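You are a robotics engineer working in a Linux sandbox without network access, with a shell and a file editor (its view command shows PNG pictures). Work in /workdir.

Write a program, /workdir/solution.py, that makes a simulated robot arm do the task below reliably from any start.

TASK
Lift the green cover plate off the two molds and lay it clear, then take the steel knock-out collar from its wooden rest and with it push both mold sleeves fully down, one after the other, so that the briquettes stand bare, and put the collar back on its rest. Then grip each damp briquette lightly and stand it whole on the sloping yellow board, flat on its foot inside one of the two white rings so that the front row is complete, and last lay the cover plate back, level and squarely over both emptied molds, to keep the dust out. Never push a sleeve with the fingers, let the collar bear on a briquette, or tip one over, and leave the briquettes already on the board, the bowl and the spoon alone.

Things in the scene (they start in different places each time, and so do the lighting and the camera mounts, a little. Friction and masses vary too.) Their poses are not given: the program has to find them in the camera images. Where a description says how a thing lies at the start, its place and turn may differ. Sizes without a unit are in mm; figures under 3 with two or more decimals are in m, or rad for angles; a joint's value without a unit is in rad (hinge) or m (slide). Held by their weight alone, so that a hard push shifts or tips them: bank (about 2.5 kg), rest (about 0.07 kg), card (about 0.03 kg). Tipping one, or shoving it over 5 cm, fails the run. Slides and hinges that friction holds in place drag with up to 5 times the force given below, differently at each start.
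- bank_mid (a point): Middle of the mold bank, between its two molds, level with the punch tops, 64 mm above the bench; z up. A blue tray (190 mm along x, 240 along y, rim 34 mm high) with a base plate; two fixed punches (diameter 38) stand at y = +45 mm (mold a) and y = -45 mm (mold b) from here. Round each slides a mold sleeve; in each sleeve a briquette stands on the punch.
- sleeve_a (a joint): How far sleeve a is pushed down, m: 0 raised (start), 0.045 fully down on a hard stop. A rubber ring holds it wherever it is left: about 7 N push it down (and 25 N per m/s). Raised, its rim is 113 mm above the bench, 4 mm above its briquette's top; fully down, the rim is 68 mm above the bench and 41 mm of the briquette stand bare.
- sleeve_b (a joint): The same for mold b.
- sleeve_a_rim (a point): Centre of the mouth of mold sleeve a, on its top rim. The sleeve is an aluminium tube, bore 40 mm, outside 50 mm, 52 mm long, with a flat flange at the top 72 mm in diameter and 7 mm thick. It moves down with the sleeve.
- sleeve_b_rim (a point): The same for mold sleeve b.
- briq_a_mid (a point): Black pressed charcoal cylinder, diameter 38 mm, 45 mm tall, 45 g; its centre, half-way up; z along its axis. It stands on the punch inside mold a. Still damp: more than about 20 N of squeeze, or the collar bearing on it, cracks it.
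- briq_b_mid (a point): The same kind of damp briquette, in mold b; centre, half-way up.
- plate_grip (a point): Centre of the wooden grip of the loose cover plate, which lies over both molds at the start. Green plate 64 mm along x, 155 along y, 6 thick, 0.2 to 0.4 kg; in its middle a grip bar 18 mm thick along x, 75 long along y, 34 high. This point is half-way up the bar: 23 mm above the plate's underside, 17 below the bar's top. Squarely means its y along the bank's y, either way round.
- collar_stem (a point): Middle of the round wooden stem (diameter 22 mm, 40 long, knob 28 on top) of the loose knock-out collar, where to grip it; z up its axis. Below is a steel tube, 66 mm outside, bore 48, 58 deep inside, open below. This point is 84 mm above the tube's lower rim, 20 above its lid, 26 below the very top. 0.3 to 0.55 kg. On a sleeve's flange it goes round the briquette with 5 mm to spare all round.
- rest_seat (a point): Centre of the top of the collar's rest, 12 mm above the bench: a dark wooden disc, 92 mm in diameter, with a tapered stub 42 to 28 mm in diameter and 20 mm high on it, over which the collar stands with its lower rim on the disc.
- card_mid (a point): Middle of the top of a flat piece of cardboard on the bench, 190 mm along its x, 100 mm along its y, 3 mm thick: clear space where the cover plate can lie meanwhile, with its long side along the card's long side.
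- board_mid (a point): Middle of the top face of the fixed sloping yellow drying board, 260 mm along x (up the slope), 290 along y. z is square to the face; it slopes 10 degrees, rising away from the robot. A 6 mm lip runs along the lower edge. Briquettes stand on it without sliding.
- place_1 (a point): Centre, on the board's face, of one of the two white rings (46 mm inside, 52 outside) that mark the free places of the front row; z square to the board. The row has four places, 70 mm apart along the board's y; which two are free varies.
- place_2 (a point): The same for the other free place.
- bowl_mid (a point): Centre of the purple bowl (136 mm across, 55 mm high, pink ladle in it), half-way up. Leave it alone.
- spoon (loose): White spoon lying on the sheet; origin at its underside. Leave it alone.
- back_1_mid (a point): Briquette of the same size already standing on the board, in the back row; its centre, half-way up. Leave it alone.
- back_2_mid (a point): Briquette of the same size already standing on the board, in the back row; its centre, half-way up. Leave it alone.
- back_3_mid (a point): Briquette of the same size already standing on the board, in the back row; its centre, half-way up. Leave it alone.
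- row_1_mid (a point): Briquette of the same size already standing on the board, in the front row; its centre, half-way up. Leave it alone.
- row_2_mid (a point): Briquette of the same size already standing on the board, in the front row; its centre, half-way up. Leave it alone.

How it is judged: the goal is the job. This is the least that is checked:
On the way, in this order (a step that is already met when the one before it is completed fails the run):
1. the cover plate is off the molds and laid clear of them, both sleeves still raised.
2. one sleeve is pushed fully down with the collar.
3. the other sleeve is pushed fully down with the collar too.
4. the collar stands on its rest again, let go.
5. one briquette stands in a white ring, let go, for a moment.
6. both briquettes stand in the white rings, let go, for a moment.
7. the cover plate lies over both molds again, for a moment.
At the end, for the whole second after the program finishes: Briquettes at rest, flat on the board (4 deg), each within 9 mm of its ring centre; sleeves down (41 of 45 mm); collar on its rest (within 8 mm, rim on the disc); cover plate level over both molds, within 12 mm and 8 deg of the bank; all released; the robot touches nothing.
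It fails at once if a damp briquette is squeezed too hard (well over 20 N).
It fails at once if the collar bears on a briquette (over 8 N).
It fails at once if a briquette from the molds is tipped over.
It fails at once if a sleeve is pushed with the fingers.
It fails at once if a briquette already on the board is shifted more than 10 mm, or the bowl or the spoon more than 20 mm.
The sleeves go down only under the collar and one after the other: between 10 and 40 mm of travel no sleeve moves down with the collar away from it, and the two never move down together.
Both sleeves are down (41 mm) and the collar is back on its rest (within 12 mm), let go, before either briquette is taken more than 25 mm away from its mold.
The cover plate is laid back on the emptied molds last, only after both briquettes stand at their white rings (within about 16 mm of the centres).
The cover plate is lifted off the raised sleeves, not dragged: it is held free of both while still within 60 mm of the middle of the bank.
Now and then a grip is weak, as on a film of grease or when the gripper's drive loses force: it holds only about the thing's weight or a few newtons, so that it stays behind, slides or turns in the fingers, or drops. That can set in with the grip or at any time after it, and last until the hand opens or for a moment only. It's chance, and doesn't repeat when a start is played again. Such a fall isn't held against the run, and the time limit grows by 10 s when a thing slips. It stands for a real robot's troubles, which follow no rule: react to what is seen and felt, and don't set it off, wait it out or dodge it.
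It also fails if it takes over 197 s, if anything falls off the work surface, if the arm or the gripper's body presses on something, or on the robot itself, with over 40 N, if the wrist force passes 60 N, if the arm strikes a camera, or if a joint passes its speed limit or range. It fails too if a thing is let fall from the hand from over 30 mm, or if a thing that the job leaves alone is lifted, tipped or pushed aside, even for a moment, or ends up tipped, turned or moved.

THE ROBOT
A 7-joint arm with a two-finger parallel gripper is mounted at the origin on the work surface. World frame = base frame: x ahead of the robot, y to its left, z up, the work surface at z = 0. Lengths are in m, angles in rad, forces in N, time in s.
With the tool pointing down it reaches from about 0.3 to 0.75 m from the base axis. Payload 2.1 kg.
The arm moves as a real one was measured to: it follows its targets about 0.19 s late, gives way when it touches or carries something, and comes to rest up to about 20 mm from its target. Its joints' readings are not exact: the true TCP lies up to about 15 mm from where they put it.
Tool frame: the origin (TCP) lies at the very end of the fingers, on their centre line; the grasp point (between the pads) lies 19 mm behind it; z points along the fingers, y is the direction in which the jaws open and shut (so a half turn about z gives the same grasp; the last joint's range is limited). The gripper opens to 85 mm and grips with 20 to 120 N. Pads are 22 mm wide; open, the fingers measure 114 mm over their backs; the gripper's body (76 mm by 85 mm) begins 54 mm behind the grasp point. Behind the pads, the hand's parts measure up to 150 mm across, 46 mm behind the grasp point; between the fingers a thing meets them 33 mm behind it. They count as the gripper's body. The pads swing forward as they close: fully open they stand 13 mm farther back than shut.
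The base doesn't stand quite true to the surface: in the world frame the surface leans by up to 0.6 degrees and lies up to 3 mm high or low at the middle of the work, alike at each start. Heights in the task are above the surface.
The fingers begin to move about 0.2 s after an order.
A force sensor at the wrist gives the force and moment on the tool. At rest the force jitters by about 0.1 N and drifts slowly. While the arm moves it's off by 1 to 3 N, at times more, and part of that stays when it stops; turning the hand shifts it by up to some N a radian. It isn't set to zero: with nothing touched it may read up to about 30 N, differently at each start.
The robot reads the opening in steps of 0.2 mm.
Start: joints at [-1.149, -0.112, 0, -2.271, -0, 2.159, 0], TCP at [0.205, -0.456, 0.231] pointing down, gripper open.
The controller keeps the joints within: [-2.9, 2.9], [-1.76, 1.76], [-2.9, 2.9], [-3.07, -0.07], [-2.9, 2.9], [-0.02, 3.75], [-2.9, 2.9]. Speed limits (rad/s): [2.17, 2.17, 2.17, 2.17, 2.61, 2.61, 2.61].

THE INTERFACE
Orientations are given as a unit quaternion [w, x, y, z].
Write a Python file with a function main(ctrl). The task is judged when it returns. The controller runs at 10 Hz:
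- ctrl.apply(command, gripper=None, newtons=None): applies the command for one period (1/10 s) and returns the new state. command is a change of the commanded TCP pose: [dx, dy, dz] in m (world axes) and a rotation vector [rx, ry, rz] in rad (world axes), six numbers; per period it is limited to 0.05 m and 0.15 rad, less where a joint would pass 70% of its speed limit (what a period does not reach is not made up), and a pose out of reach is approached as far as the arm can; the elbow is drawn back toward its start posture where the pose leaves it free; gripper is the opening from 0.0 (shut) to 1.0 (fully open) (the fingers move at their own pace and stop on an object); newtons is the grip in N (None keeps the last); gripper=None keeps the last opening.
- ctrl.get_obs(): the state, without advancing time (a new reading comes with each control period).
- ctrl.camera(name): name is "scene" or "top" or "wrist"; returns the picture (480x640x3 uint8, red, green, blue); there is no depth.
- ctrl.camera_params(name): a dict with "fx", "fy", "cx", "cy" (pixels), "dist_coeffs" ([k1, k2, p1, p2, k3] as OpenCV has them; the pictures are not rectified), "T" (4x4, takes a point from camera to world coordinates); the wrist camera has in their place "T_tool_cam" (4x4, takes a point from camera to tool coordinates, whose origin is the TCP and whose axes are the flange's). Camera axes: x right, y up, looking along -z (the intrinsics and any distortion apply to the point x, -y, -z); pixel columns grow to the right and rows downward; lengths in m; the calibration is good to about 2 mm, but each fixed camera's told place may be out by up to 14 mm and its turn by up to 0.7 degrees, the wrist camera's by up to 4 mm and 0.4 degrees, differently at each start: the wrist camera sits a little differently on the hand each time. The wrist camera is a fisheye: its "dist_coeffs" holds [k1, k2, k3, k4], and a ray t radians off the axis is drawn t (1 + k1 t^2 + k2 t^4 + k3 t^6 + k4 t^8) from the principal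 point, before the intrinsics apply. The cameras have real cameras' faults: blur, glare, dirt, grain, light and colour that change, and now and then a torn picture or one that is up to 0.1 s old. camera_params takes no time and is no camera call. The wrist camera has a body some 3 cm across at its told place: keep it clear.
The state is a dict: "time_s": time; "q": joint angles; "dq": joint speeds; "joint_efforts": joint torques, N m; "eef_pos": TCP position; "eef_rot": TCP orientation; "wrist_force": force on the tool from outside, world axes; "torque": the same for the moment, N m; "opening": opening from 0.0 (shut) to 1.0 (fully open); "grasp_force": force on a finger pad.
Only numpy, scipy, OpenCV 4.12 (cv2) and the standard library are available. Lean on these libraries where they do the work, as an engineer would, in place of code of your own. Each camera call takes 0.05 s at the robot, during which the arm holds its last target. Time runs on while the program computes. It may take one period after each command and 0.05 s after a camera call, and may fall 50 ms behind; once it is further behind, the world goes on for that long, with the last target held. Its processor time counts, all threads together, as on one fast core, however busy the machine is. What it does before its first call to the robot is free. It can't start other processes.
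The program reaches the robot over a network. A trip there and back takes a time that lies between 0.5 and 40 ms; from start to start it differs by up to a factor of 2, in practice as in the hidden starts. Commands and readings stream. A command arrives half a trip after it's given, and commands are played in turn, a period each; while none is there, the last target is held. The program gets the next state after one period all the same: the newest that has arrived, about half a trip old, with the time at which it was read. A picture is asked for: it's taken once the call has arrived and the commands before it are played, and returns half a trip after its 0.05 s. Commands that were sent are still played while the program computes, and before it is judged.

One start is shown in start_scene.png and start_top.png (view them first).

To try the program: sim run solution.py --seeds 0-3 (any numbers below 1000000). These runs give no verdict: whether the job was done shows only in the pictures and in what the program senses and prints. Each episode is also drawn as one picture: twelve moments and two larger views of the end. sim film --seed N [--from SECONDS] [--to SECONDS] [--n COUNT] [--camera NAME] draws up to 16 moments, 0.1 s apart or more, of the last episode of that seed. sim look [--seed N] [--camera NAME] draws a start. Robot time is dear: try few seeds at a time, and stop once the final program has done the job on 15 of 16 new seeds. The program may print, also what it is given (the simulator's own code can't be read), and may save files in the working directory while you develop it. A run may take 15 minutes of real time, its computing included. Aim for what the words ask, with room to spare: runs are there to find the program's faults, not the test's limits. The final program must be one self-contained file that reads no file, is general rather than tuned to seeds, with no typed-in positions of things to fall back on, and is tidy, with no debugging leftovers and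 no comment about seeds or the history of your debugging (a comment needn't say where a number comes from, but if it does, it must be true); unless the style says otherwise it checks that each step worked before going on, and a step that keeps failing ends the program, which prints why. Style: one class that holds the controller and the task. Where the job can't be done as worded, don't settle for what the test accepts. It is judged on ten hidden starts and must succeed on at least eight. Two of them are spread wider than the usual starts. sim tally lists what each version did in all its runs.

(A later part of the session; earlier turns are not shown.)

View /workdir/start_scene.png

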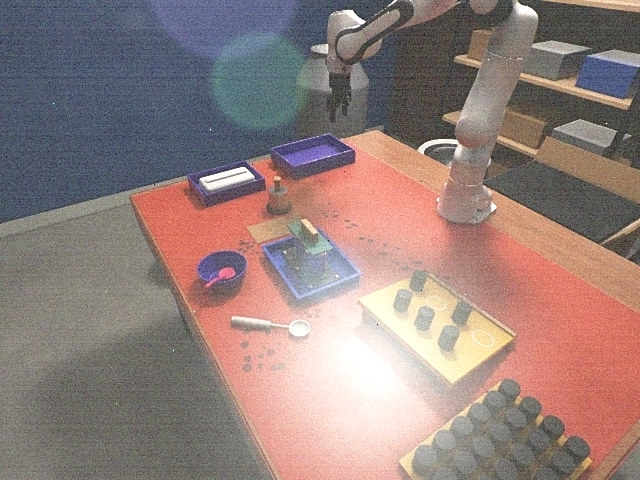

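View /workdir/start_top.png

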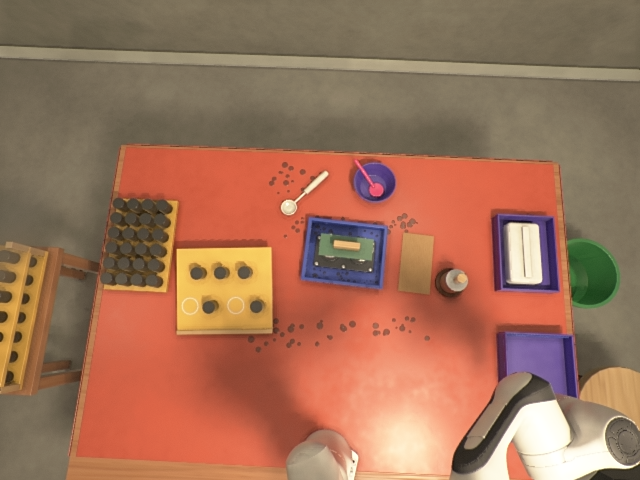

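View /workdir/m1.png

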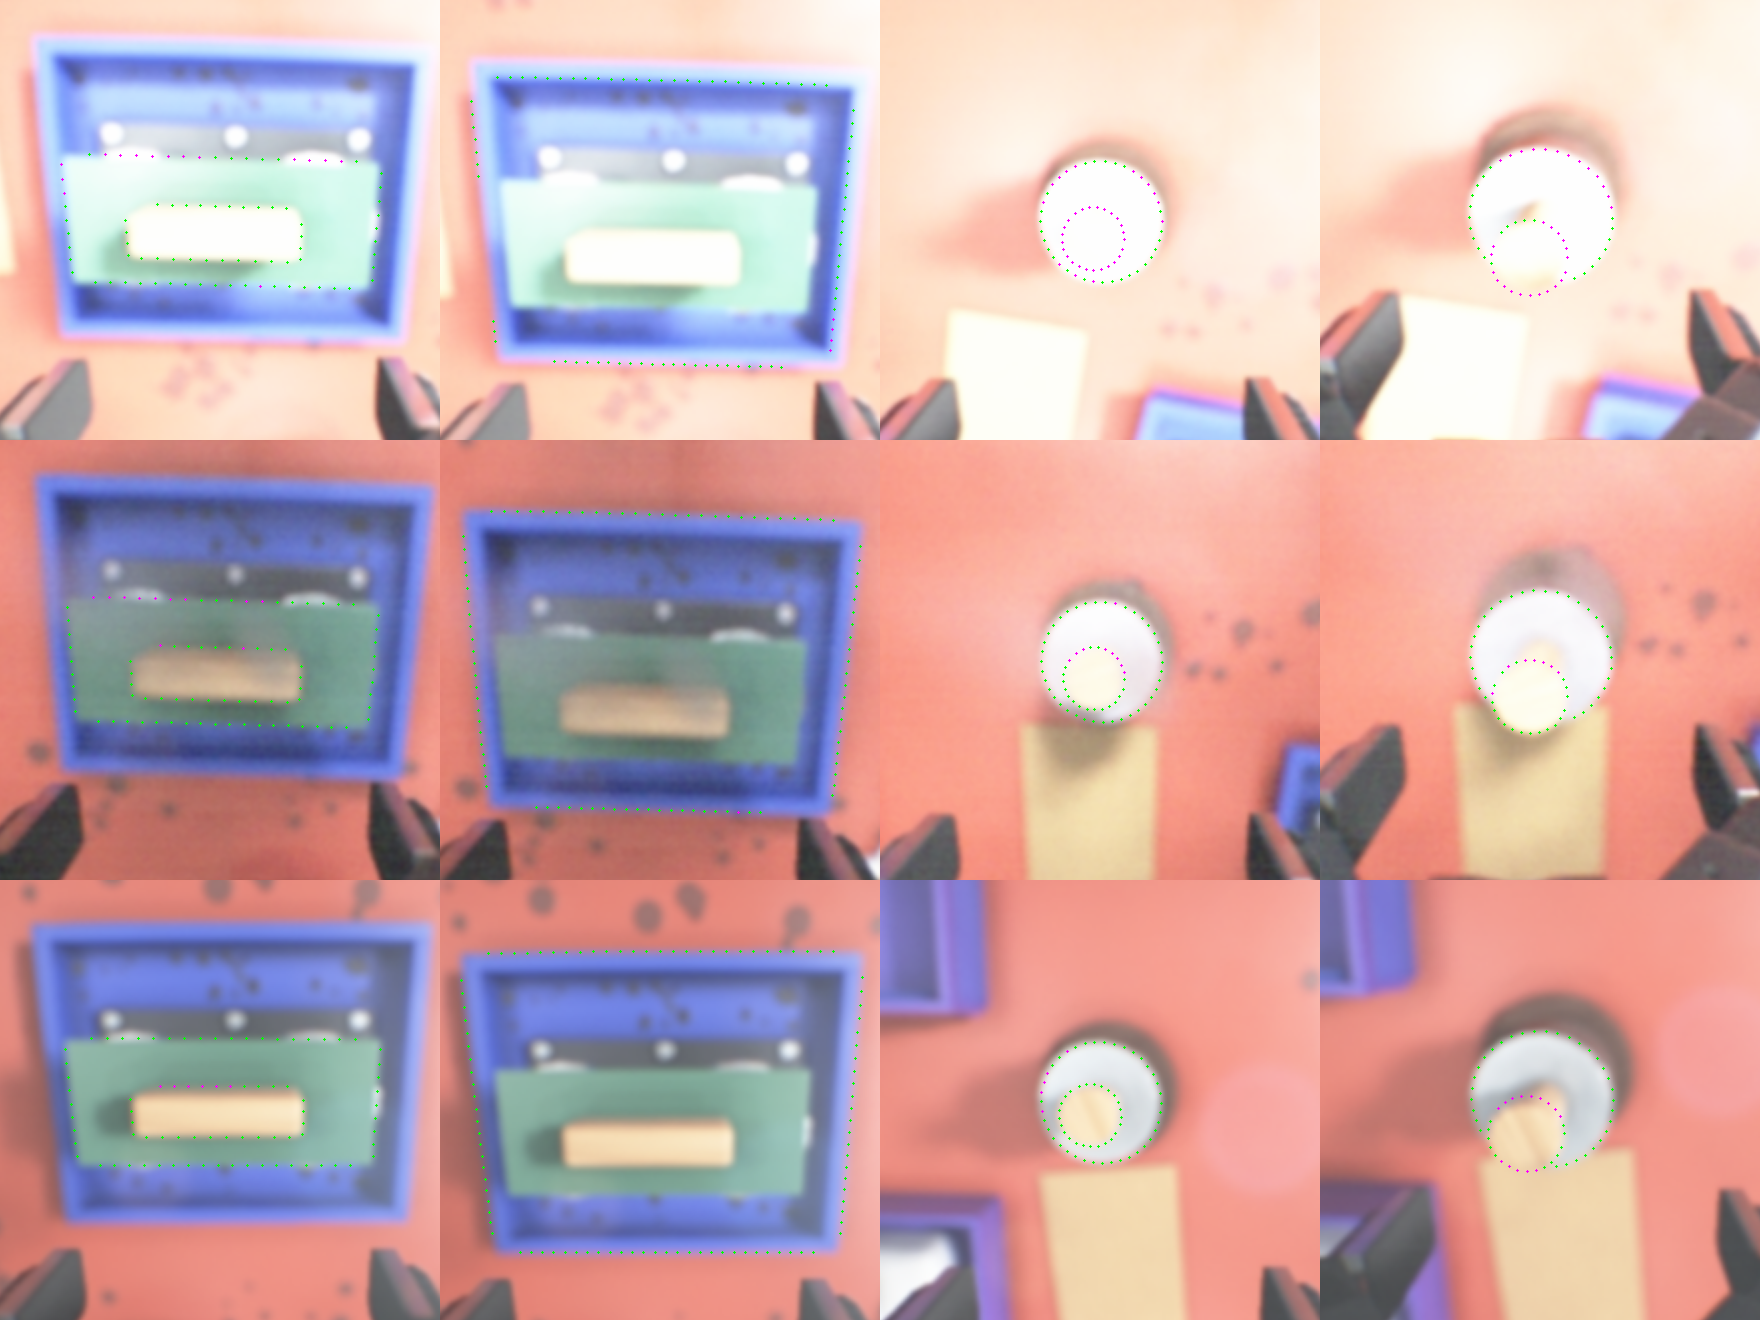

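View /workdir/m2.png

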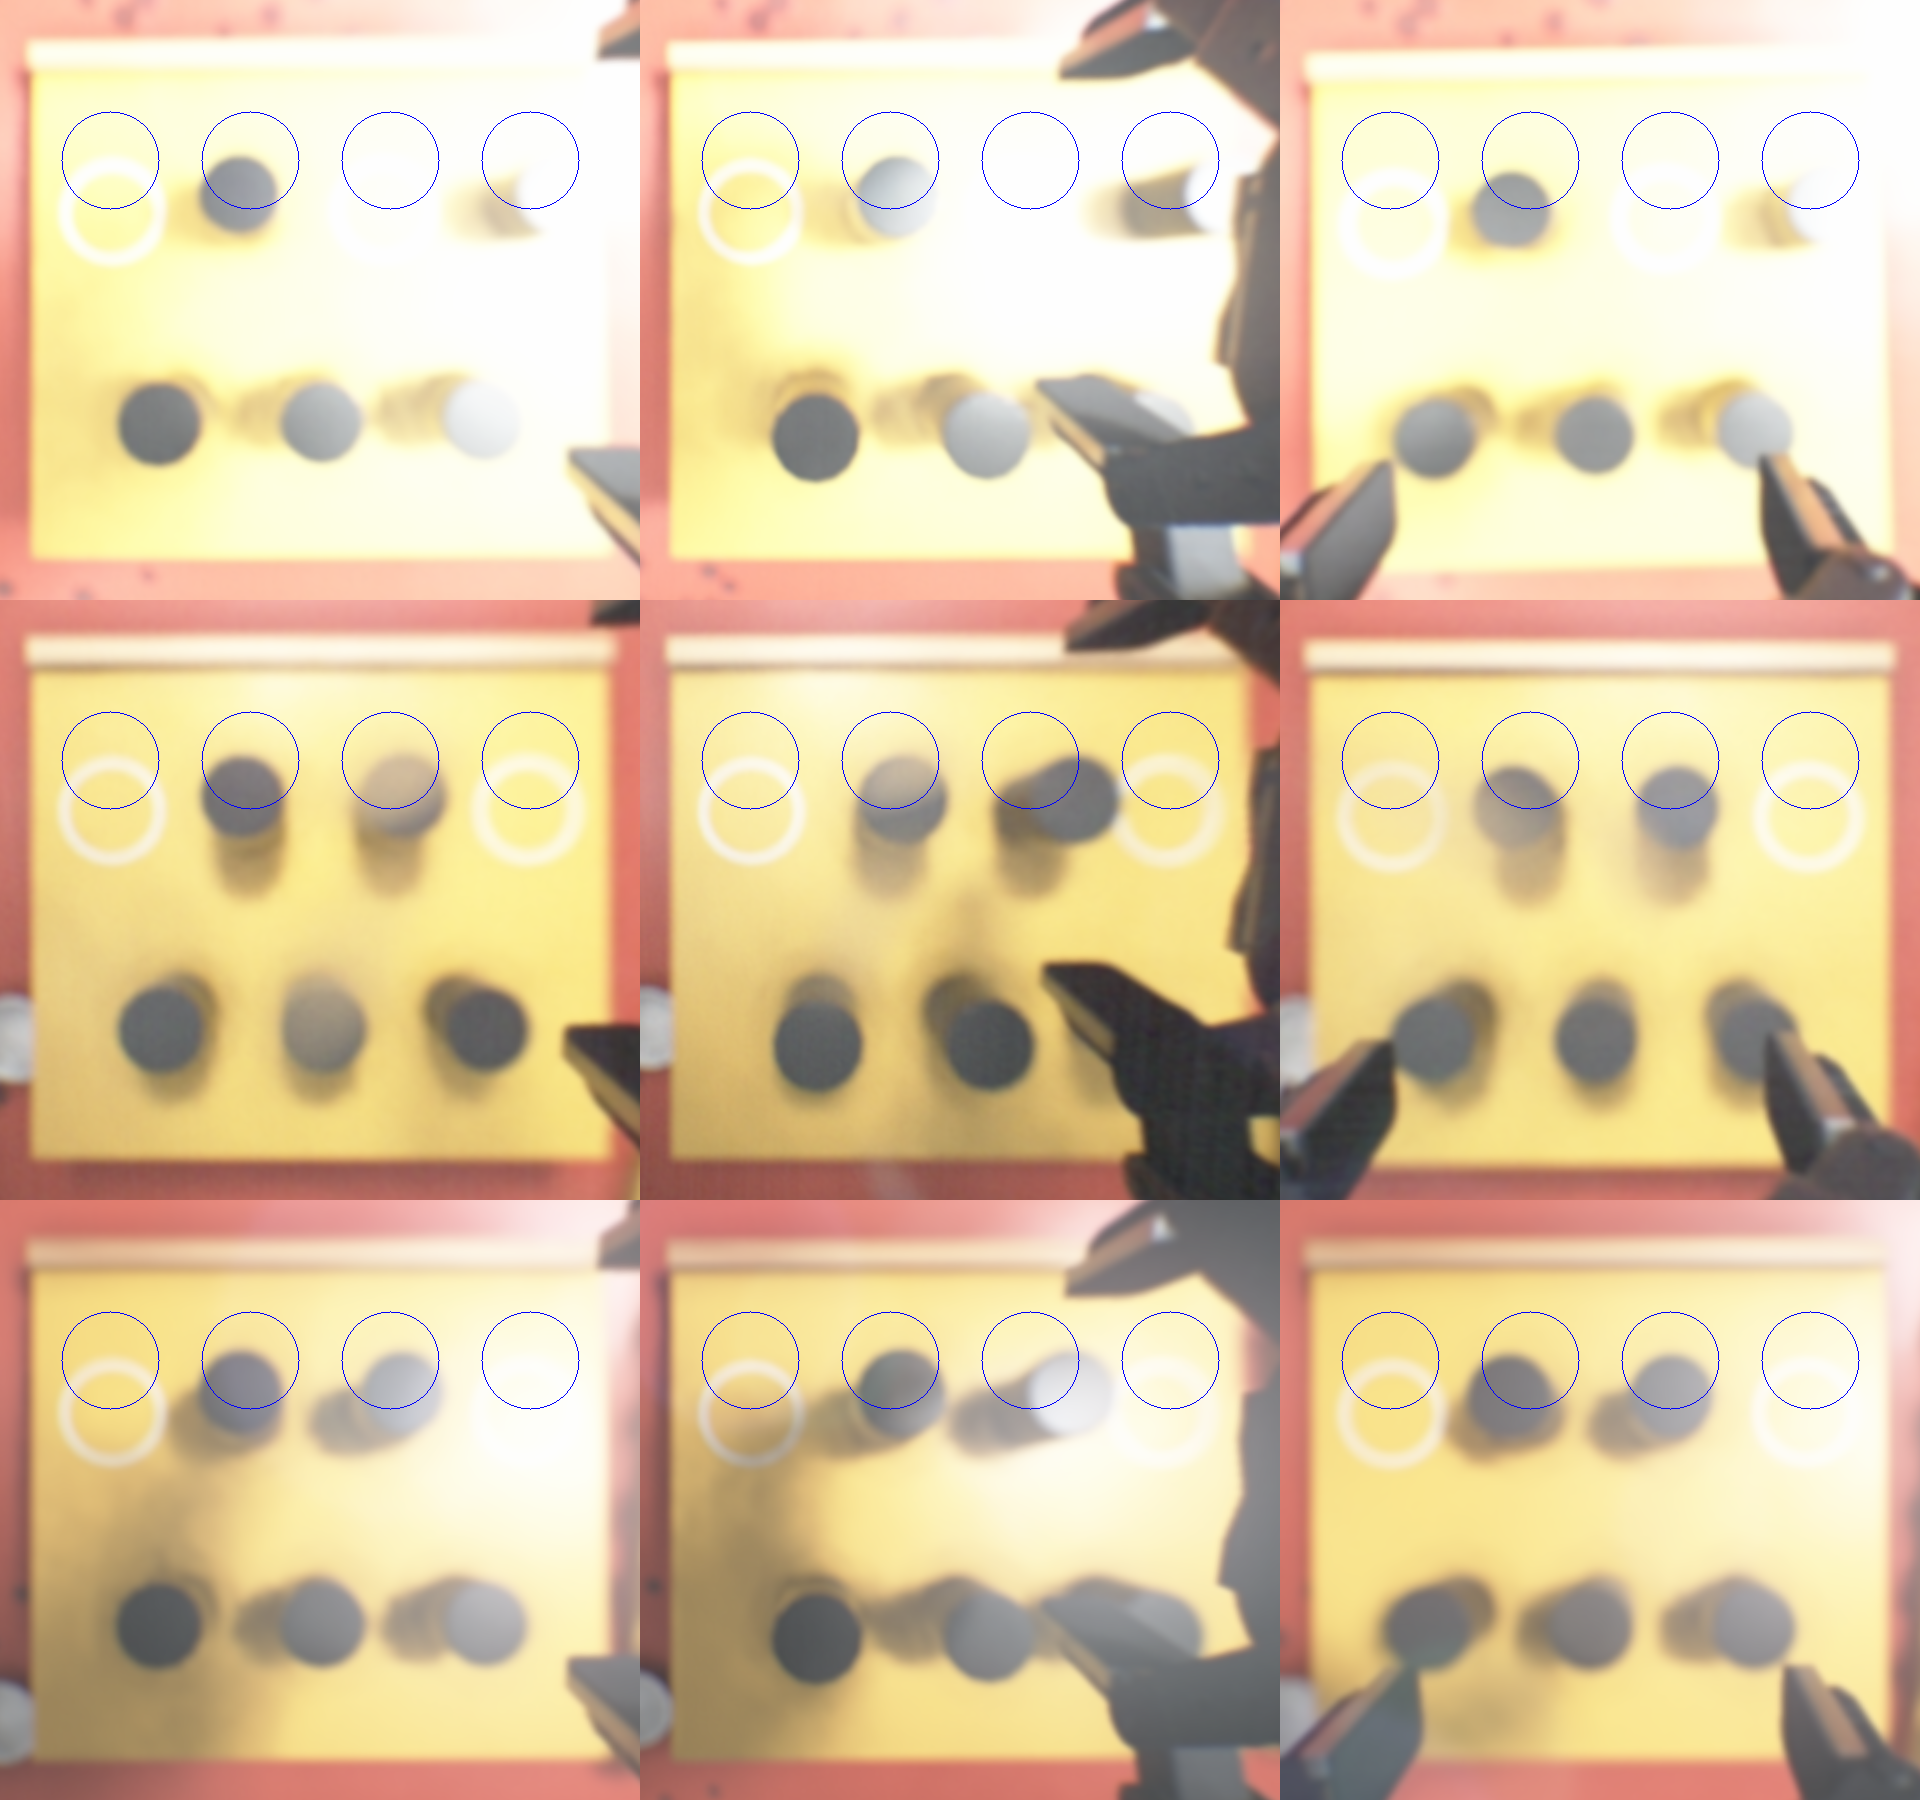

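```bash
cd /workdir; cat > p2.py <<'E'
# ---------------------------------------------------------------- the things (origins at their feet)

RIM_UP, RIM_DOWN, PUNCH_TOP, STROKE = .113, .068, .064, .045
MOLDS = (.045, -.045)
LID_HEIGHT, REST_HEIGHT = .064, .012
BRIQUETTE_WIDTH, BRIQUETTE_HEIGHT = .038, .045
SLOPE = pose(turn=(0, -np.radians(10), 0))
BOARD_HEIGHT, FRONT_ROW, BACK_ROW = .05, -.045, .055
PLACES, BACK_PLACES = (-.105, -.035, .035, .105), (-.07, 0, .07)

TRAY = slab(.202, .252, .034, BLUE, 0)
CARD = [slab(.19, .1, .003, tuple(YELLOW))]
PLATE = [slab(.064, .155, .006, GREEN, 0, solid=True), slab(.018, .075, .04, WOOD, .006, solid=True)]
COLLAR = [disc(.033, LID_HEIGHT, PALE), disc(.014, .11, ANY, .104, solid=True),
          disc(.011, .104, None, LID_HEIGHT, solid=True), disc(.033, LID_HEIGHT, None, 0, solid=True)]
BOARD = slab(.26, .29, 0, YELLOW, sides=(0, 1, 3))


def briquette(x=0.0, y=0.0, foot=0.0, colour=DARK):
    top = foot + BRIQUETTE_HEIGHT
    return [disc(BRIQUETTE_WIDTH / 2, top, colour, x=x, y=y),
            disc(BRIQUETTE_WIDTH / 2, top, None, foot, x=x, y=y, solid=True)]


def ring(x=0.0, y=0.0):
    return [disc(.0225, 0, HOLE, x=x, y=y), disc(.0265, 0, WHITE, x=x, y=y)]


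def bank_outline(pushed=(), emptied=()):
    parts = [TRAY]
    for y in MOLDS:
        rim = RIM_DOWN if y in pushed else RIM_UP
        parts.append(disc(.036, rim, PALE, y=y))
        parts.append(disc(.036, rim, None, rim - .007, y=y, solid=True))
        if y not in pushed:
            parts.append(disc(.02, rim, DARK, y=y))
        elif y not in emptied:
            parts += briquette(y=y, foot=PUNCH_TOP)
    return parts


def board_outline(free):
    parts = [BOARD]
    for y in PLACES:
        parts += ring(FRONT_ROW, y) if y in free else briquette(FRONT_ROW, y)
    for y in BACK_PLACES:
        parts += briquette(BACK_ROW, y)
    return parts


# ---------------------------------------------------------------- the arm

PERIOD, FULL_OPENING = .1, .085
LINKS = ((0, .333, 0), (0, 0, -1), (0, .316, 1), (.0825, 0, 1), (-.0825, .384, -1), (0, 0, 1), (.088, 0, 1))
FLANGE, TCP = .107, .2804
# The arm's springs and dry friction, which agree with its joint torques in small test moves.
JOINT_SPRINGS = np.diag([40, 30, 50, 25, 35, 25, 10])
FLANGE_SPRINGS = np.diag([400, 400, 400, 15, 15, 15])
FRICTION = np.array([.8, .9, .65, .85, .72, .76, .44])
FRICTION_RAMP = np.array([1.5, 1.5, 1.5, 2, 3, 3, 4]) * 1e-3


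def arm_model(joints):
    """Jacobian of the TCP, and the change of the commanded pose that yields given joint torques."""
    frame, axes, origins = np.eye(4), [], []
    for (length, offset, quarter), angle in zip(LINKS, joints):
        frame = frame @ pose((length, 0, 0), (quarter * np.pi / 2, 0, 0)) @ at(z=offset, yaw=angle)
        axes.append(frame[:3, 2])
        origins.append(frame[:3, 3])
    flange, tcp = (np.c_[np.cross(axes, (frame @ at(z=reach))[:3, 3] - origins), axes].T
                   for reach in (FLANGE, TCP))
    return tcp, tcp @ inv(JOINT_SPRINGS + flange.T @ FLANGE_SPRINGS @ flange)


# ---------------------------------------------------------------- the job

TRIES = 3
ROUGH = (.02, .02, .012, .012, .012, .1)
CLOSE = (.004, .004, .004, .006, .006, .02)
CARRY_HEIGHT = .145


def round_thing(spread):
    return (*spread[:5], 0)


class BriquetteJob:
    """Holds the controller and does the task."""

    def __init__(self, ctrl):
        self.ctrl = ctrl
        self.lens = {name: ctrl.camera_params(name) for name in ("top", "wrist")}
        self.mount = np.array(self.lens["wrist"]["T_tool_cam"])
        self.state = ctrl.get_obs()
        self.path = deque([self.tool] * 3, maxlen=3)
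        self.offset = np.zeros(6)
        self.weight = 0.0
        self.bank = self.card = self.plate = self.collar = self.rest = self.board = None
        self.free, self.pushed, self.emptied = [], [], []

    def say(self, text):
        print(f"{self.state['time_s']:6.1f} s  {text}")

    # ------------------------------------------------------------ sensing

    @property
    def tool(self):
        turn = Rotation.from_quat(self.state["eef_rot"], scalar_first=True).as_rotvec()
        return pose(self.state["eef_pos"], turn)

    @property
    def opening(self):
        return self.state["opening"] * FULL_OPENING

    def top_view(self):
        pictures = [self.ctrl.camera("top") for _ in range(3)]
        return make_view(pictures, self.lens["top"], np.array(self.lens["top"]["T"]), np.eye(4))

    def look(self, load=None):
        """A wrist view from where the arm stands. `load` is the held thing's outline and pose."""
        self.wait(1)
        pictures = [self.ctrl.camera("wrist") for _ in range(3)]
        self.state = self.ctrl.get_obs()
        view = make_view(pictures, self.lens["wrist"], self.mount, self.tool, self.opening)
        view.load = load
        return view

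    def measure(self, name, views, parts, guess, spread, reach=None, **options):
        found = fit(views, parts, guess, spread, reach, **options)
        return found

    # ------------------------------------------------------------ moving

    def step(self, goal, gain=.2, pressing=False):
        """One period along a path. The command allows for the arm's friction and its load, and
        takes up what error remains; when `pressing`, the arm is left to act as a spring in z."""
        jacobian, give = arm_model(self.state["q"])
        ahead, late = twist_between(self.tool, goal), twist_between(self.tool, self.path[0])
        sag = give @ jacobian[2]
        offset = sag * self.weight
        if pressing:
            offset += (sag / sag[2] - np.eye(6)[2]) * min(late[2], 0)
            ahead[2], late[2] = np.clip(ahead[2], -.005, .005), 0
        direction = np.clip(np.linalg.pinv(jacobian) @ ahead / FRICTION_RAMP, -1, 1)
        offset += give @ (.8 * FRICTION * direction)
        command = twist_between(self.path[-1], goal) + offset - self.offset + gain * late
        self.offset = offset
        self.path.append(goal)
        self.state = self.ctrl.apply(command)

    def wait(self, periods, **gripper):
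        for _ in range(periods):
            self.state = self.ctrl.apply(np.zeros(6), **gripper)

    def move(self, goal, speed=.25, within=None):
        """Move smoothly to a pose; with `within`, stay on until that close to it."""
        start = self.path[-1]
        twist = twist_between(start, goal)
        twist[5] = yaw_of(goal) - yaw_of(start) if abs(twist[5]) > 2 else twist[5]
        distance, angle = np.linalg.norm(twist[:3]), np.linalg.norm(twist[3:])
        count = int(max(distance / speed, angle / .9, np.sqrt(distance) * 1.6) / PERIOD) + 2
        for share in np.arange(1, count + 1) / count:
            self.step(moved(start, twist * share ** 2 * (3 - 2 * share)), gain=.08)
        if within:
            self.settle(within)

    def settle(self, within):
        good = 0
        for _ in range(25):
            self.step(self.path[-1])
            error = twist_between(self.tool, self.path[-1])
            near = np.linalg.norm(error[:3]) < within and np.linalg.norm(error[3:]) < 8 * within
            good = good + 1 if near else 0
            if good == 3:
                return

    def travel(self, goal, height, within=.002):
        """Go to a pose by way of a clear height for the TCP."""
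        here = self.path[-1]
        if here[2, 3] < height - .002:
            self.move(raised(here, height - here[2, 3]))
        if goal[2, 3] < height - .002:
            self.move(raised(goal, height - goal[2, 3]))
        self.move(goal, within=within)

    def touch(self, depth, force=3.0, speed=.012):
        """Advance along the fingers until something is felt. Returns whether it was."""
        start, readings = self.path[-1], []
        for travelled in np.arange(0, depth, speed * PERIOD):
            self.step(start @ at(z=travelled), gain=.15)
            readings.append(-self.state["wrist_force"] @ start[:3, 2])
            if len(readings) > 2 and readings[-1] - np.median(readings[-12:-1]) > force:
                reached = (inv(start) @ self.tool)[2, 3]
                for _ in range(3):
                    self.step(start @ at(z=reached), gain=0)
                return True
        return False

    def open_to(self, width):
        self.wait(1, gripper=width / FULL_OPENING)
        for _ in range(12):
            if abs(self.opening - width) < .002:
                break
            self.wait(1)

    def grip(self, width, newtons):
        """Close gently on a thing of a known width. Returns whether it is between the fingers."""
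        for order in np.arange(self.opening, width - .01, -.003):
            self.wait(1, gripper=order / FULL_OPENING, newtons=newtons)
        self.wait(4, gripper=0.0, newtons=newtons)
        return self.holds(width)

    def holds(self, width):
        return abs(self.opening - width) < .004

    # ------------------------------------------------------------ finding things

    def survey(self):
        """Find everything roughly from above."""
        view = self.top_view()
        red, green, blue = np.moveaxis(view.picture / (view.picture.sum(axis=2, keepdims=True) + 30), 2, 0)
        allowed = (distance_from(at()) > .25) & (distance_from(at()) < .85)

        def find(name, image, height, part, yaws, where):
            image = plan(view, image, height)
            frame, score = best_cell([contrast(image, part, yaw) for yaw in yaws], yaws, where)
            if score < .3:
                raise RuntimeError(f"the top camera does not show the {name}")
            return frame

        yaws = np.radians(np.arange(-81, 91, 9))
        greenness = np.maximum(green - np.maximum(red, blue), -.02)
        plate = find("cover plate", greenness, RIM_UP, PLATE[0], yaws, allowed)
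        bank = find("bank", blue - red, TRAY.top, TRAY, [yaw_of(plate)], distance_from(plate) < .04)
        allowed &= distance_from(bank) > .14
        board = find("board", green - blue, BOARD_HEIGHT, BOARD, yaws[np.abs(yaws) < .75], allowed)
        allowed &= distance_from(board) > .18
        card = find("card", green - blue, 0, CARD[0], yaws, allowed)
        score = (contrast(plan(view, green - red, REST_HEIGHT + LID_HEIGHT), COLLAR[0], border=.012)
                 + contrast(plan(view, red - blue, REST_HEIGHT + COLLAR[1].top), COLLAR[1], border=.01)
                 + contrast(plan(view, -np.log(view.picture[..., 0] + 10) / 3, REST_HEIGHT),
                            disc(.046, 0, None), border=.012))
        self.collar = raised(best_cell([score], [0], allowed)[0], REST_HEIGHT)

        flat = (.01, .01, 0, 0, 0, .1)
        self.bank = fit([view], [TRAY], bank, flat).pose
        self.plate = raised(self.bank, RIM_UP)
        self.card = fit([view], CARD, card, flat).pose
        self.board = fit([view], [BOARD], raised(board, BOARD_HEIGHT) @ SLOPE, flat).pose
        darkness = []
        for y in PLACES:
            axis = np.linspace((FRONT_ROW, y, .03), (FRONT_ROW, y, BRIQUETTE_HEIGHT), 5)
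            darkness.append(-sample(view.picture, project(view, transform(self.board, axis))[None])[..., :2].mean())
        self.free = [PLACES[index] for index in sorted(np.argsort(darkness)[:2])]

    def locate(self, name, parts, guess, spread, reach, stands, needed=.45):
        """Measure a thing with the wrist camera, from further stands until it is clearly seen."""
        views = []
        for stand in stands:
            self.travel(stand, min(max(stand[2, 3], self.path[-1][2, 3]), .19))
            views.append(self.look())
            found = self.measure(name, views, parts, guess, spread, reach)
            if found.support > needed:
                return found.pose
        raise RuntimeError(f"the wrist camera does not show the {name}")

    # ------------------------------------------------------------ the steps

    def hand_over(self, frame, height, yaw=0.0, x=0.0):
        """Tool pose pointing down at a thing, turned by `yaw` and set off along its own x."""
        return frame @ at(z=height, yaw=yaw) @ at(x=x) @ DOWN

    def move_plate(self, target, yaw):
        stands = [self.hand_over(self.plate, .085, yaw, x) for x in (.03, .07, 0)]
        self.plate = self.locate("cover plate", PLATE, self.plate, ROUGH, (.03, .015, .09), stands)
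        self.open_to(.045)
        grasp = self.hand_over(self.plate, .013, yaw)
        self.move(raised(grasp, .04))
        self.move(grasp, speed=.06, within=.0015)
        if not self.grip(.018, 60):
            raise RuntimeError("plate not gripped")
        self.weight = 3.0
        self.move(raised(grasp, .02), speed=.05)
        goal = self.hand_over(target, .013, yaw)
        self.travel(raised(goal, .018), CARRY_HEIGHT + .02)
        self.look()
        self.say(f"plate held {self.holds(.018)} touch {self.touch(.04)}")
        self.weight = 0.0
        self.open_to(.04)
        self.plate = target
        self.move(raised(self.path[-1], .045))

    def uncover(self):
        stands = [self.hand_over(self.card, .19, 0, x) for x in (.04, .09, 0)]
        self.card = self.locate("card", CARD, self.card, ROUGH, (.03, .015, .09), stands)
        self.move_plate(self.card @ at(z=.003, yaw=-np.pi / 2), np.pi / 2)

    def calibrate(self):
        """Measure the molds, and with them the wrist camera's mount, by turning the hand over them."""
        self.open_to(FULL_OPENING)
        views = []
        for yaw in (-np.pi / 2, np.pi / 2, 0):
            self.travel(self.hand_over(self.bank, .185, yaw), .18)
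            views.append(self.look())
        found = self.measure("bank", views, bank_outline(), self.bank, ROUGH, (.03, .015, .05),
                             mount_spread=(.003, .003, .002, .004, .004, .004))
        self.bank, self.mount = found.pose, moved(self.mount, found.mount_error)

    def upright(self, frame):
        """A pose at the same place, with the bank's axes."""
        return at(*(frame[:3, 3] - self.bank[:3, 3])) @ self.bank

    def take_collar(self):
        self.collar = self.upright(self.collar)
        spread = (.02, .02, .012, .004, .004, 0)
        stands = [self.hand_over(self.collar, .15, 0, x) for x in (.06, .02, .1)]
        self.collar = self.locate("collar", COLLAR, self.collar, spread, (.035, .015, 0), stands)
        self.open_to(.042)
        self.move(self.hand_over(self.collar, .125), within=.002)
        self.measure("collar", [self.look()], COLLAR, self.collar, round_thing(CLOSE))
        self.move(self.hand_over(self.collar, LID_HEIGHT + .016), speed=.06, within=.001)
        if not self.touch(.04):
            raise RuntimeError("no lid")
        self.move(self.path[-1] @ at(z=-.002), within=.001)
        self.rest = self.path[-1]
        self.say(f"lid {self.rest[:3, 3]}")
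        if not self.grip(.022, 80):
            raise RuntimeError("collar not gripped")
        self.weight = 4.2
        self.move(raised(self.rest, .03), speed=.05)

    def push_sleeve(self, y):
        held = at(z=LID_HEIGHT + .001) @ DOWN
        clear = RIM_UP + LID_HEIGHT + .02
        self.travel(self.hand_over(self.bank, clear, 0, .05), clear + .01)
        view = self.look()
        self.measure("held", [view], COLLAR, view.frame @ held, round_thing(CLOSE))
        view.load = (COLLAR, held)
        self.bank = self.measure("bank", [view], bank_outline(self.pushed), self.bank, CLOSE).pose
        self.move(self.hand_over(self.bank @ at(y=y), clear - .007), within=.0008)
        self.measure("bank", [self.look((COLLAR, held))], bank_outline(self.pushed), self.bank, CLOSE)
        zero = self.state["wrist_force"][2]
        if not self.touch(.03):
            raise RuntimeError("no flange")
        self.look()
        start, depths, forces = self.path[-1], [], []
        for ordered in np.arange(0, .14, .003):
            self.step(start @ at(z=ordered), gain=.15, pressing=True)
            depths.append((inv(start) @ self.tool)[2, 3])
            forces.append(self.state["wrist_force"][2] - zero)
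            if forces[-1] > 46 or depths[-1] > .04 and depths[-1] - depths[-4] < .001:
                break
        self.say(f"pushed {depths[-1]:.4f} {forces[-1]:.1f}")
        for ordered in np.linspace(ordered, depths[-1], 8):
            self.step(start @ at(z=ordered), gain=.1, pressing=True)
        self.settle(.002)
        self.look()
        self.move(start @ at(z=-.015), speed=.05)
        self.pushed.append(y)

    def return_collar(self):
        self.travel(raised(self.rest, .03), RIM_UP + LID_HEIGHT + .02, within=.001)
        self.move(raised(self.rest, .008), speed=.04)
        self.say(f"rest touch {self.touch(.02)} {self.path[-1][:3, 3]}")
        self.weight = 0.0
        self.open_to(.045)
        self.move(raised(self.rest, .06), speed=.1)

    def move_briquette(self, y, place):
        self.open_to(.056)
        mold = self.bank @ at(y=y, z=PUNCH_TOP)
        self.travel(self.hand_over(mold, .075, np.pi / 2, .05), .16)
        view = self.look()
        self.bank = self.measure("bank", [view], bank_outline(self.pushed, self.emptied), self.bank, CLOSE).pose
        mold = self.bank @ at(y=y, z=PUNCH_TOP)
        self.measure("briq", [view], briquette(), mold, round_thing(CLOSE))
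        grasp = self.hand_over(mold, .015, np.pi / 2)
        self.move(raised(grasp, .04))
        self.move(grasp, speed=.05, within=.0008)
        self.look()
        if not self.grip(BRIQUETTE_WIDTH, 20):
            raise RuntimeError("briquette not gripped")
        self.move(raised(grasp, .015), speed=.03)
        self.emptied.append(y)
        held = inv(grasp) @ mold
        spot = at(FRONT_ROW, place)
        self.travel(self.hand_over(self.board @ spot, .08, np.pi / 2, .03), CARRY_HEIGHT + .01)
        view = self.look()
        self.measure("held", [view], briquette(), view.frame @ held, round_thing(CLOSE))
        view.load = (briquette(), held)
        self.board = self.measure("board", [view], board_outline(self.free), self.board, CLOSE).pose
        self.move(self.hand_over(self.board @ spot, .06, np.pi / 2))
        self.move(self.hand_over(self.board @ spot, .027, np.pi / 2), speed=.06, within=.001)
        self.say(f"board touch {self.touch(.03, 2.0, .008)} {(inv(self.board) @ self.tool)[:3, 3]}")
        self.open_to(.056)
        self.move(self.path[-1] @ at(z=-.05), speed=.08)
        self.free.remove(place)
        self.move(self.hand_over(self.board @ spot, .1, np.pi / 2, .06), within=.003)
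        view = self.look()
        self.measure("placed", [view], briquette(), self.board @ spot, round_thing(CLOSE))

    def run(self):
        self.survey()
        self.uncover()
        self.calibrate()
        self.take_collar()
        for y in MOLDS:
            self.push_sleeve(y)
        self.return_collar()
        self.open_to(FULL_OPENING)
        level = self.board @ inv(SLOPE)
        stands = [self.hand_over(level @ at(-.03), .15, np.pi / 2, x) for x in (.04, .09, 0)]
        self.board = self.locate("board", board_outline(self.free), self.board, ROUGH, (.03, .02, .05), stands)
        for y, place in zip(MOLDS, self.free[::-1]):
            self.move_briquette(y, place)
        self.move_plate(self.bank @ at(z=RIM_DOWN), np.pi / 2)
        self.move(self.hand_over(self.bank, .19, np.pi / 2, .03), within=.003)
        self.look()


def main(ctrl):
    try:
        BriquetteJob(ctrl).run()
    except RuntimeError as trouble:
        print(f"Stopped: {trouble}")
E
cat > dev_tail.py <<'E'

_main0, _fit0 = main, fit
def _show(T): return np.r_[T[:3,3]*1e3,np.degrees(Rotation.from_matrix(T[:3,:3]).as_euler('xyz'))].round(1)
def main(ctrl):
    import sys, traceback
    np.set_printoptions(precision=4,suppress=True,linewidth=200)
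    c = Rec(ctrl)
    mv0 = make_view
    def mv(pictures, *a, **k):
        v = mv0(pictures, *a, **k); v.ids = list(range(len(c.img)-len(pictures), len(c.img))); return v
    def ft(views, parts, guess, spread, reach=None, **k):
        r = _fit0(views, parts, guess, spread, reach, **k)
        f = sys._getframe(1); name = f.f_locals.get('name', f.f_code.co_name)
        def strip(ps): return [{a:b for a,b in vars(p).items() if a!='distance'} | {'cl':[x.cell_contents for x in p.distance.__closure__]} for p in ps]
        c.notes.append(dict(name=name, t=c.get_obs()['time_s'], views=[dict(ids=v.ids, frame=v.frame, mount=v.mount, opening=v.opening, load=v.load and (strip(v.load[0]), v.load[1])) for v in views], parts=strip(parts), guess=guess, spread=spread, reach=reach, k=k, r=vars(r)))
        if VERBOSE: print('   fit %5.1f'%c.notes[-1]['t'], name, _show(r.pose), 'd', (twist_between(guess, r.pose)*1e3).round(1), 'sup %.2f'%r.support, (r.mount_error*1e3).round(1) if k.get('mount_spread') else '')
        return r
    globals().update(make_view=mv, fit=ft)
    try: _main0(c)
    except Exception: traceback.print_exc(file=sys.stdout)
    finally: c.save()
VERBOSE = True
E
cat > mk.sh <<'E'
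cat p1.py <(echo) p2.py > solution.py; cat solution.py rec.py dev_tail.py > dev.py
E
bash mk.sh; time sim run dev.py --seeds 6
```

```text
seed 6: stopped at 157.62 s: the program stopped with an error, or used up its computing time (157.62 s, 2.87 s of it while the program computed)
  peaks (forces smoothed over 0.04 s; joint_speed as a share of its limit): {'wrist_N': 16.15, 'joint_speed': 0.61}
  printed:
    Traceback (most recent call last):
      File "/workdir/dev.py", line 746, in main
        finally: c.save()
                 ~~~~~~^^
      File "/workdir/dev.py", line 725, in save
        _pk.dump((s.P, s.log, s.img, s.notes), open('d/run_%s.pkl' % tag, 'wb')); print('TAG', tag)
        ~~~~~~~~^^^^^^^^^^^^^^^^^^^^^^^^^^^^^^^^^^^^^^^^^^^^^^^^^^^^^^^^^^^^^^^^
    OSError: [Errno 27] File too large
       fit   1.2 survey [555.4 -70.5   0.    0.    0.   -2.9] d [ -0.6   1.5   0.    0.    0.  -50.5] sup 0.99 
       fit   1.2 survey [ 538.2 -330.4    0.     0.     0.     0.2] d [ 0.2 -0.4  0.   0.   0.   2.9] sup 0.74 
       fit   1.2 survey [542.4 299.8  50.    0.  -10.    6.1] d [ -7.6  -0.2   0.    0.   -0.  -50.3] sup 0.98 
       fit   5.7 card [ 540.9 -335.7    9.    -0.    -0.    -1.2] d [  2.7  -5.3   9.   -0.   -0.2 -24.4] sup 0.57 
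       fit   9.3 cover plate [558.6 -74.3 117.9   0.1  -0.4  -4.5] d [  3.2  -3.8   4.9   1.5  -6.9 -28.8] sup 0.85 
      21.6 s  plate held True touch True
       fit  34.4 bank [560.6 -76.1   6.6  -0.3  -0.5  -4.5] d [  5.2  -5.6   6.6  -6.5  -8.5 -28.4] sup 0.94 [-1.   1.7  0.2  2.7  0.1  0.2]
       fit  37.1 collar [ 387.5 -319.8   20.    -0.3   -0.5   -4.5] d [-0.5 -7.8  8.  -0.  -0.2  0. ] sup 0.72 
       fit  40.9 collar [ 386.7 -321.1   20.1   -0.4   -0.5   -4.5] d [-0.9 -1.3  0.1 -0.2 -0.  -0. ] sup 0.80 
      48.0 s  lid [ 0.387  -0.3194  0.079 ]
       fit  53.7 held [610.  -82.5 139.7  -0.4  -0.4  -5. ] d [ 0.6 -0.2  1.5  0.2  0.5  0. ] sup 0.38 
       fit  53.7 bank [560.9 -76.8   6.3  -0.5  -0.6  -4.6] d [ 0.3 -0.8 -0.3 -3.1 -0.9 -1.8] sup 0.95 
       fit  57.2 bank [560.5 -76.5   6.2  -0.4  -0.5  -4.5] d [-0.4  0.3 -0.1  1.7  1.   2.3] sup 0.93 
      62.2 s  pushed 0.0482 19.1
       fit  67.6 held [611.9 -79.2 140.5  -0.5  -0.7  -4.6] d [ 0.8 -0.2  1.3  0.1  0.5 -0. ] sup 0.34 
       fit  67.6 bank [560.9 -75.9   6.4  -0.5  -0.7  -4.4] d [ 0.   1.   0.1  0.4 -1.6  3.8] sup 0.90 
       fit  70.8 bank [561.2 -77.    7.   -0.5  -0.6  -4.5] d [ 0.2 -1.1  0.6  0.6  0.5 -2.4] sup 0.88 
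      76.0 s  pushed 0.0482 18.5
      85.0 s  rest touch True [ 0.3871 -0.3194  0.0814]
       fit  91.8 board [556.7 298.5  56.   -0.2 -10.3   4.2] d [ 14.2  -1.3   6.   -3.4  -5.9 -33.4] sup 0.50 
       fit  95.3 bank [559.9 -74.5   7.5  -0.3  -0.9  -4.5] d [-1.1  1.4  1.1  3.4 -3.6 -0.8] sup 0.75 
       fit  95.3 briq [562.9 -29.5  68.7  -0.3  -0.8  -4.5] d [ 0.4 -0.2 -2.6  0.   0.  -0. ] sup 0.94 
       fit 106.7 held [490.7 429.5 111.4  -0.1 -10.1   4.2] d [-0.8  0.1 -0.2 -0.  -0.1  0. ] sup 0.33 
       fit 106.8 board [553.9 300.3  55.6  -0.1 -10.4   3.8] d [-2.8  1.8 -0.4  2.  -0.8 -7.2] sup 0.37 
     111.1 s  board touch True [-0.045   0.105   0.0156]
       fit 114.5 placed [503.5 402.3  43.5  -0.1 -10.4   3.8] d [ 0.8  0.1 -3.8 -0.1  0.1 -0. ] sup 0.80 
       fit 118.6 bank [560.5 -74.1   7.8  -0.2  -0.9  -4.3] d [ 0.7  0.4  0.3  2.  -1.6  3.4] sup 0.83 
       fit 118.7 briq [ 557.  -118.9   66.9   -0.2   -0.9   -4.3] d [ 0.9 -0.1 -5.  -0.1  0.1 -0. ] sup 0.95 
       fit 129.1 held [502.5 220.6 110.8  -0.2 -10.6   3.7] d [-1.9  0.5 -0.5 -0.1 -0.2  0. ] sup 0.38 
       fit 129.1 board [554.9 298.5  55.3  -0.1 -10.4   4.5] d [ 1.  -1.8 -0.3 -0.  -0.7 12.2] sup 0.56 
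     134.6 s  board touch True [-0.045  -0.1047  0.0132]
       fit 137.5 placed [520.5 191.2  43.4  -0.1 -10.4   4.5] d [ 1.5  0.9 -4.  -0.2  0.1 -0. ] sup 0.47 
       fit 143.3 cover plate [ 525.8 -313.8   11.3    0.    -0.4  -97.2] d [ -15.1   21.9   -0.7   -7.4    0.3 -105. ] sup 0.64 
     155.2 s  plate held True touch True
seed 6 drawn, picture: /workdir/pics/film_23_6.png
1 run

real	5m4.017s
user	0m0.054s
sys	0m0.024s
```

View /workdir/pics/film_23_6.png

```bash
cd /workdir; ls -la d | grep run; df -h . | tail -1
```

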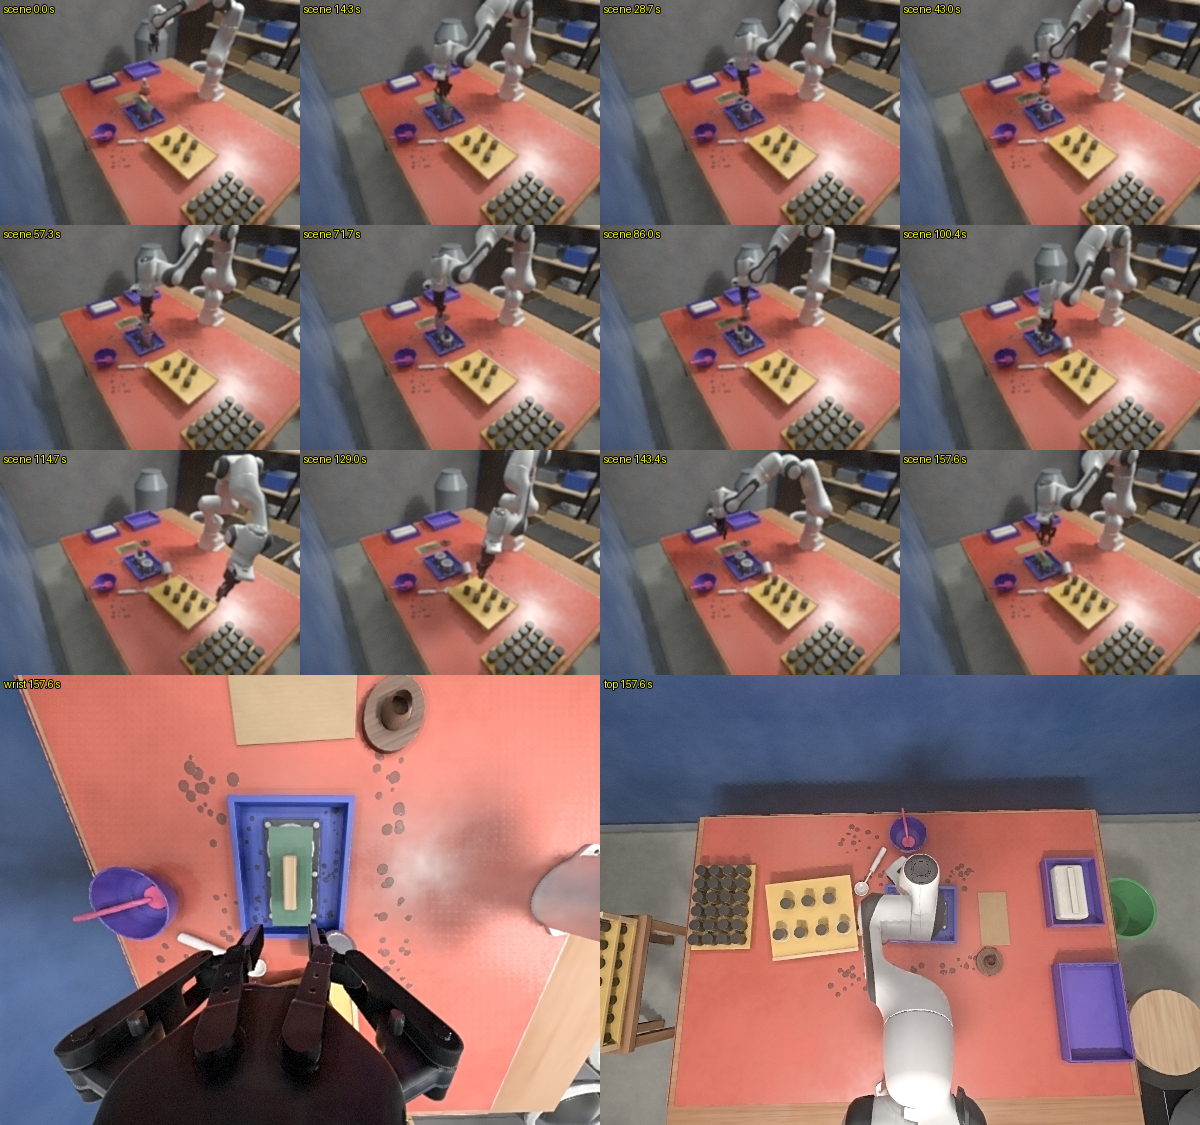

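```text
-rw-r--r-- 1 agent agent 67108864 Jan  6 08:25 run_0.3394_0.0110.pkl
-rw-r--r-- 1 agent agent   140348 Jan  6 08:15 run_0.3431_0.0277.pkl
-rw-r--r-- 1 agent agent   140348 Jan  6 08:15 run_0.3480_-0.0048.pkl
-rw-r--r-- 1 agent agent 14912020 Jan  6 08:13 run_0.3537_0.0039.pkl
-rw-r--r-- 1 agent agent 14913252 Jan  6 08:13 run_0.3671_0.0037.pkl
/dev/vda        252G  2.3G   79G   3% /
```

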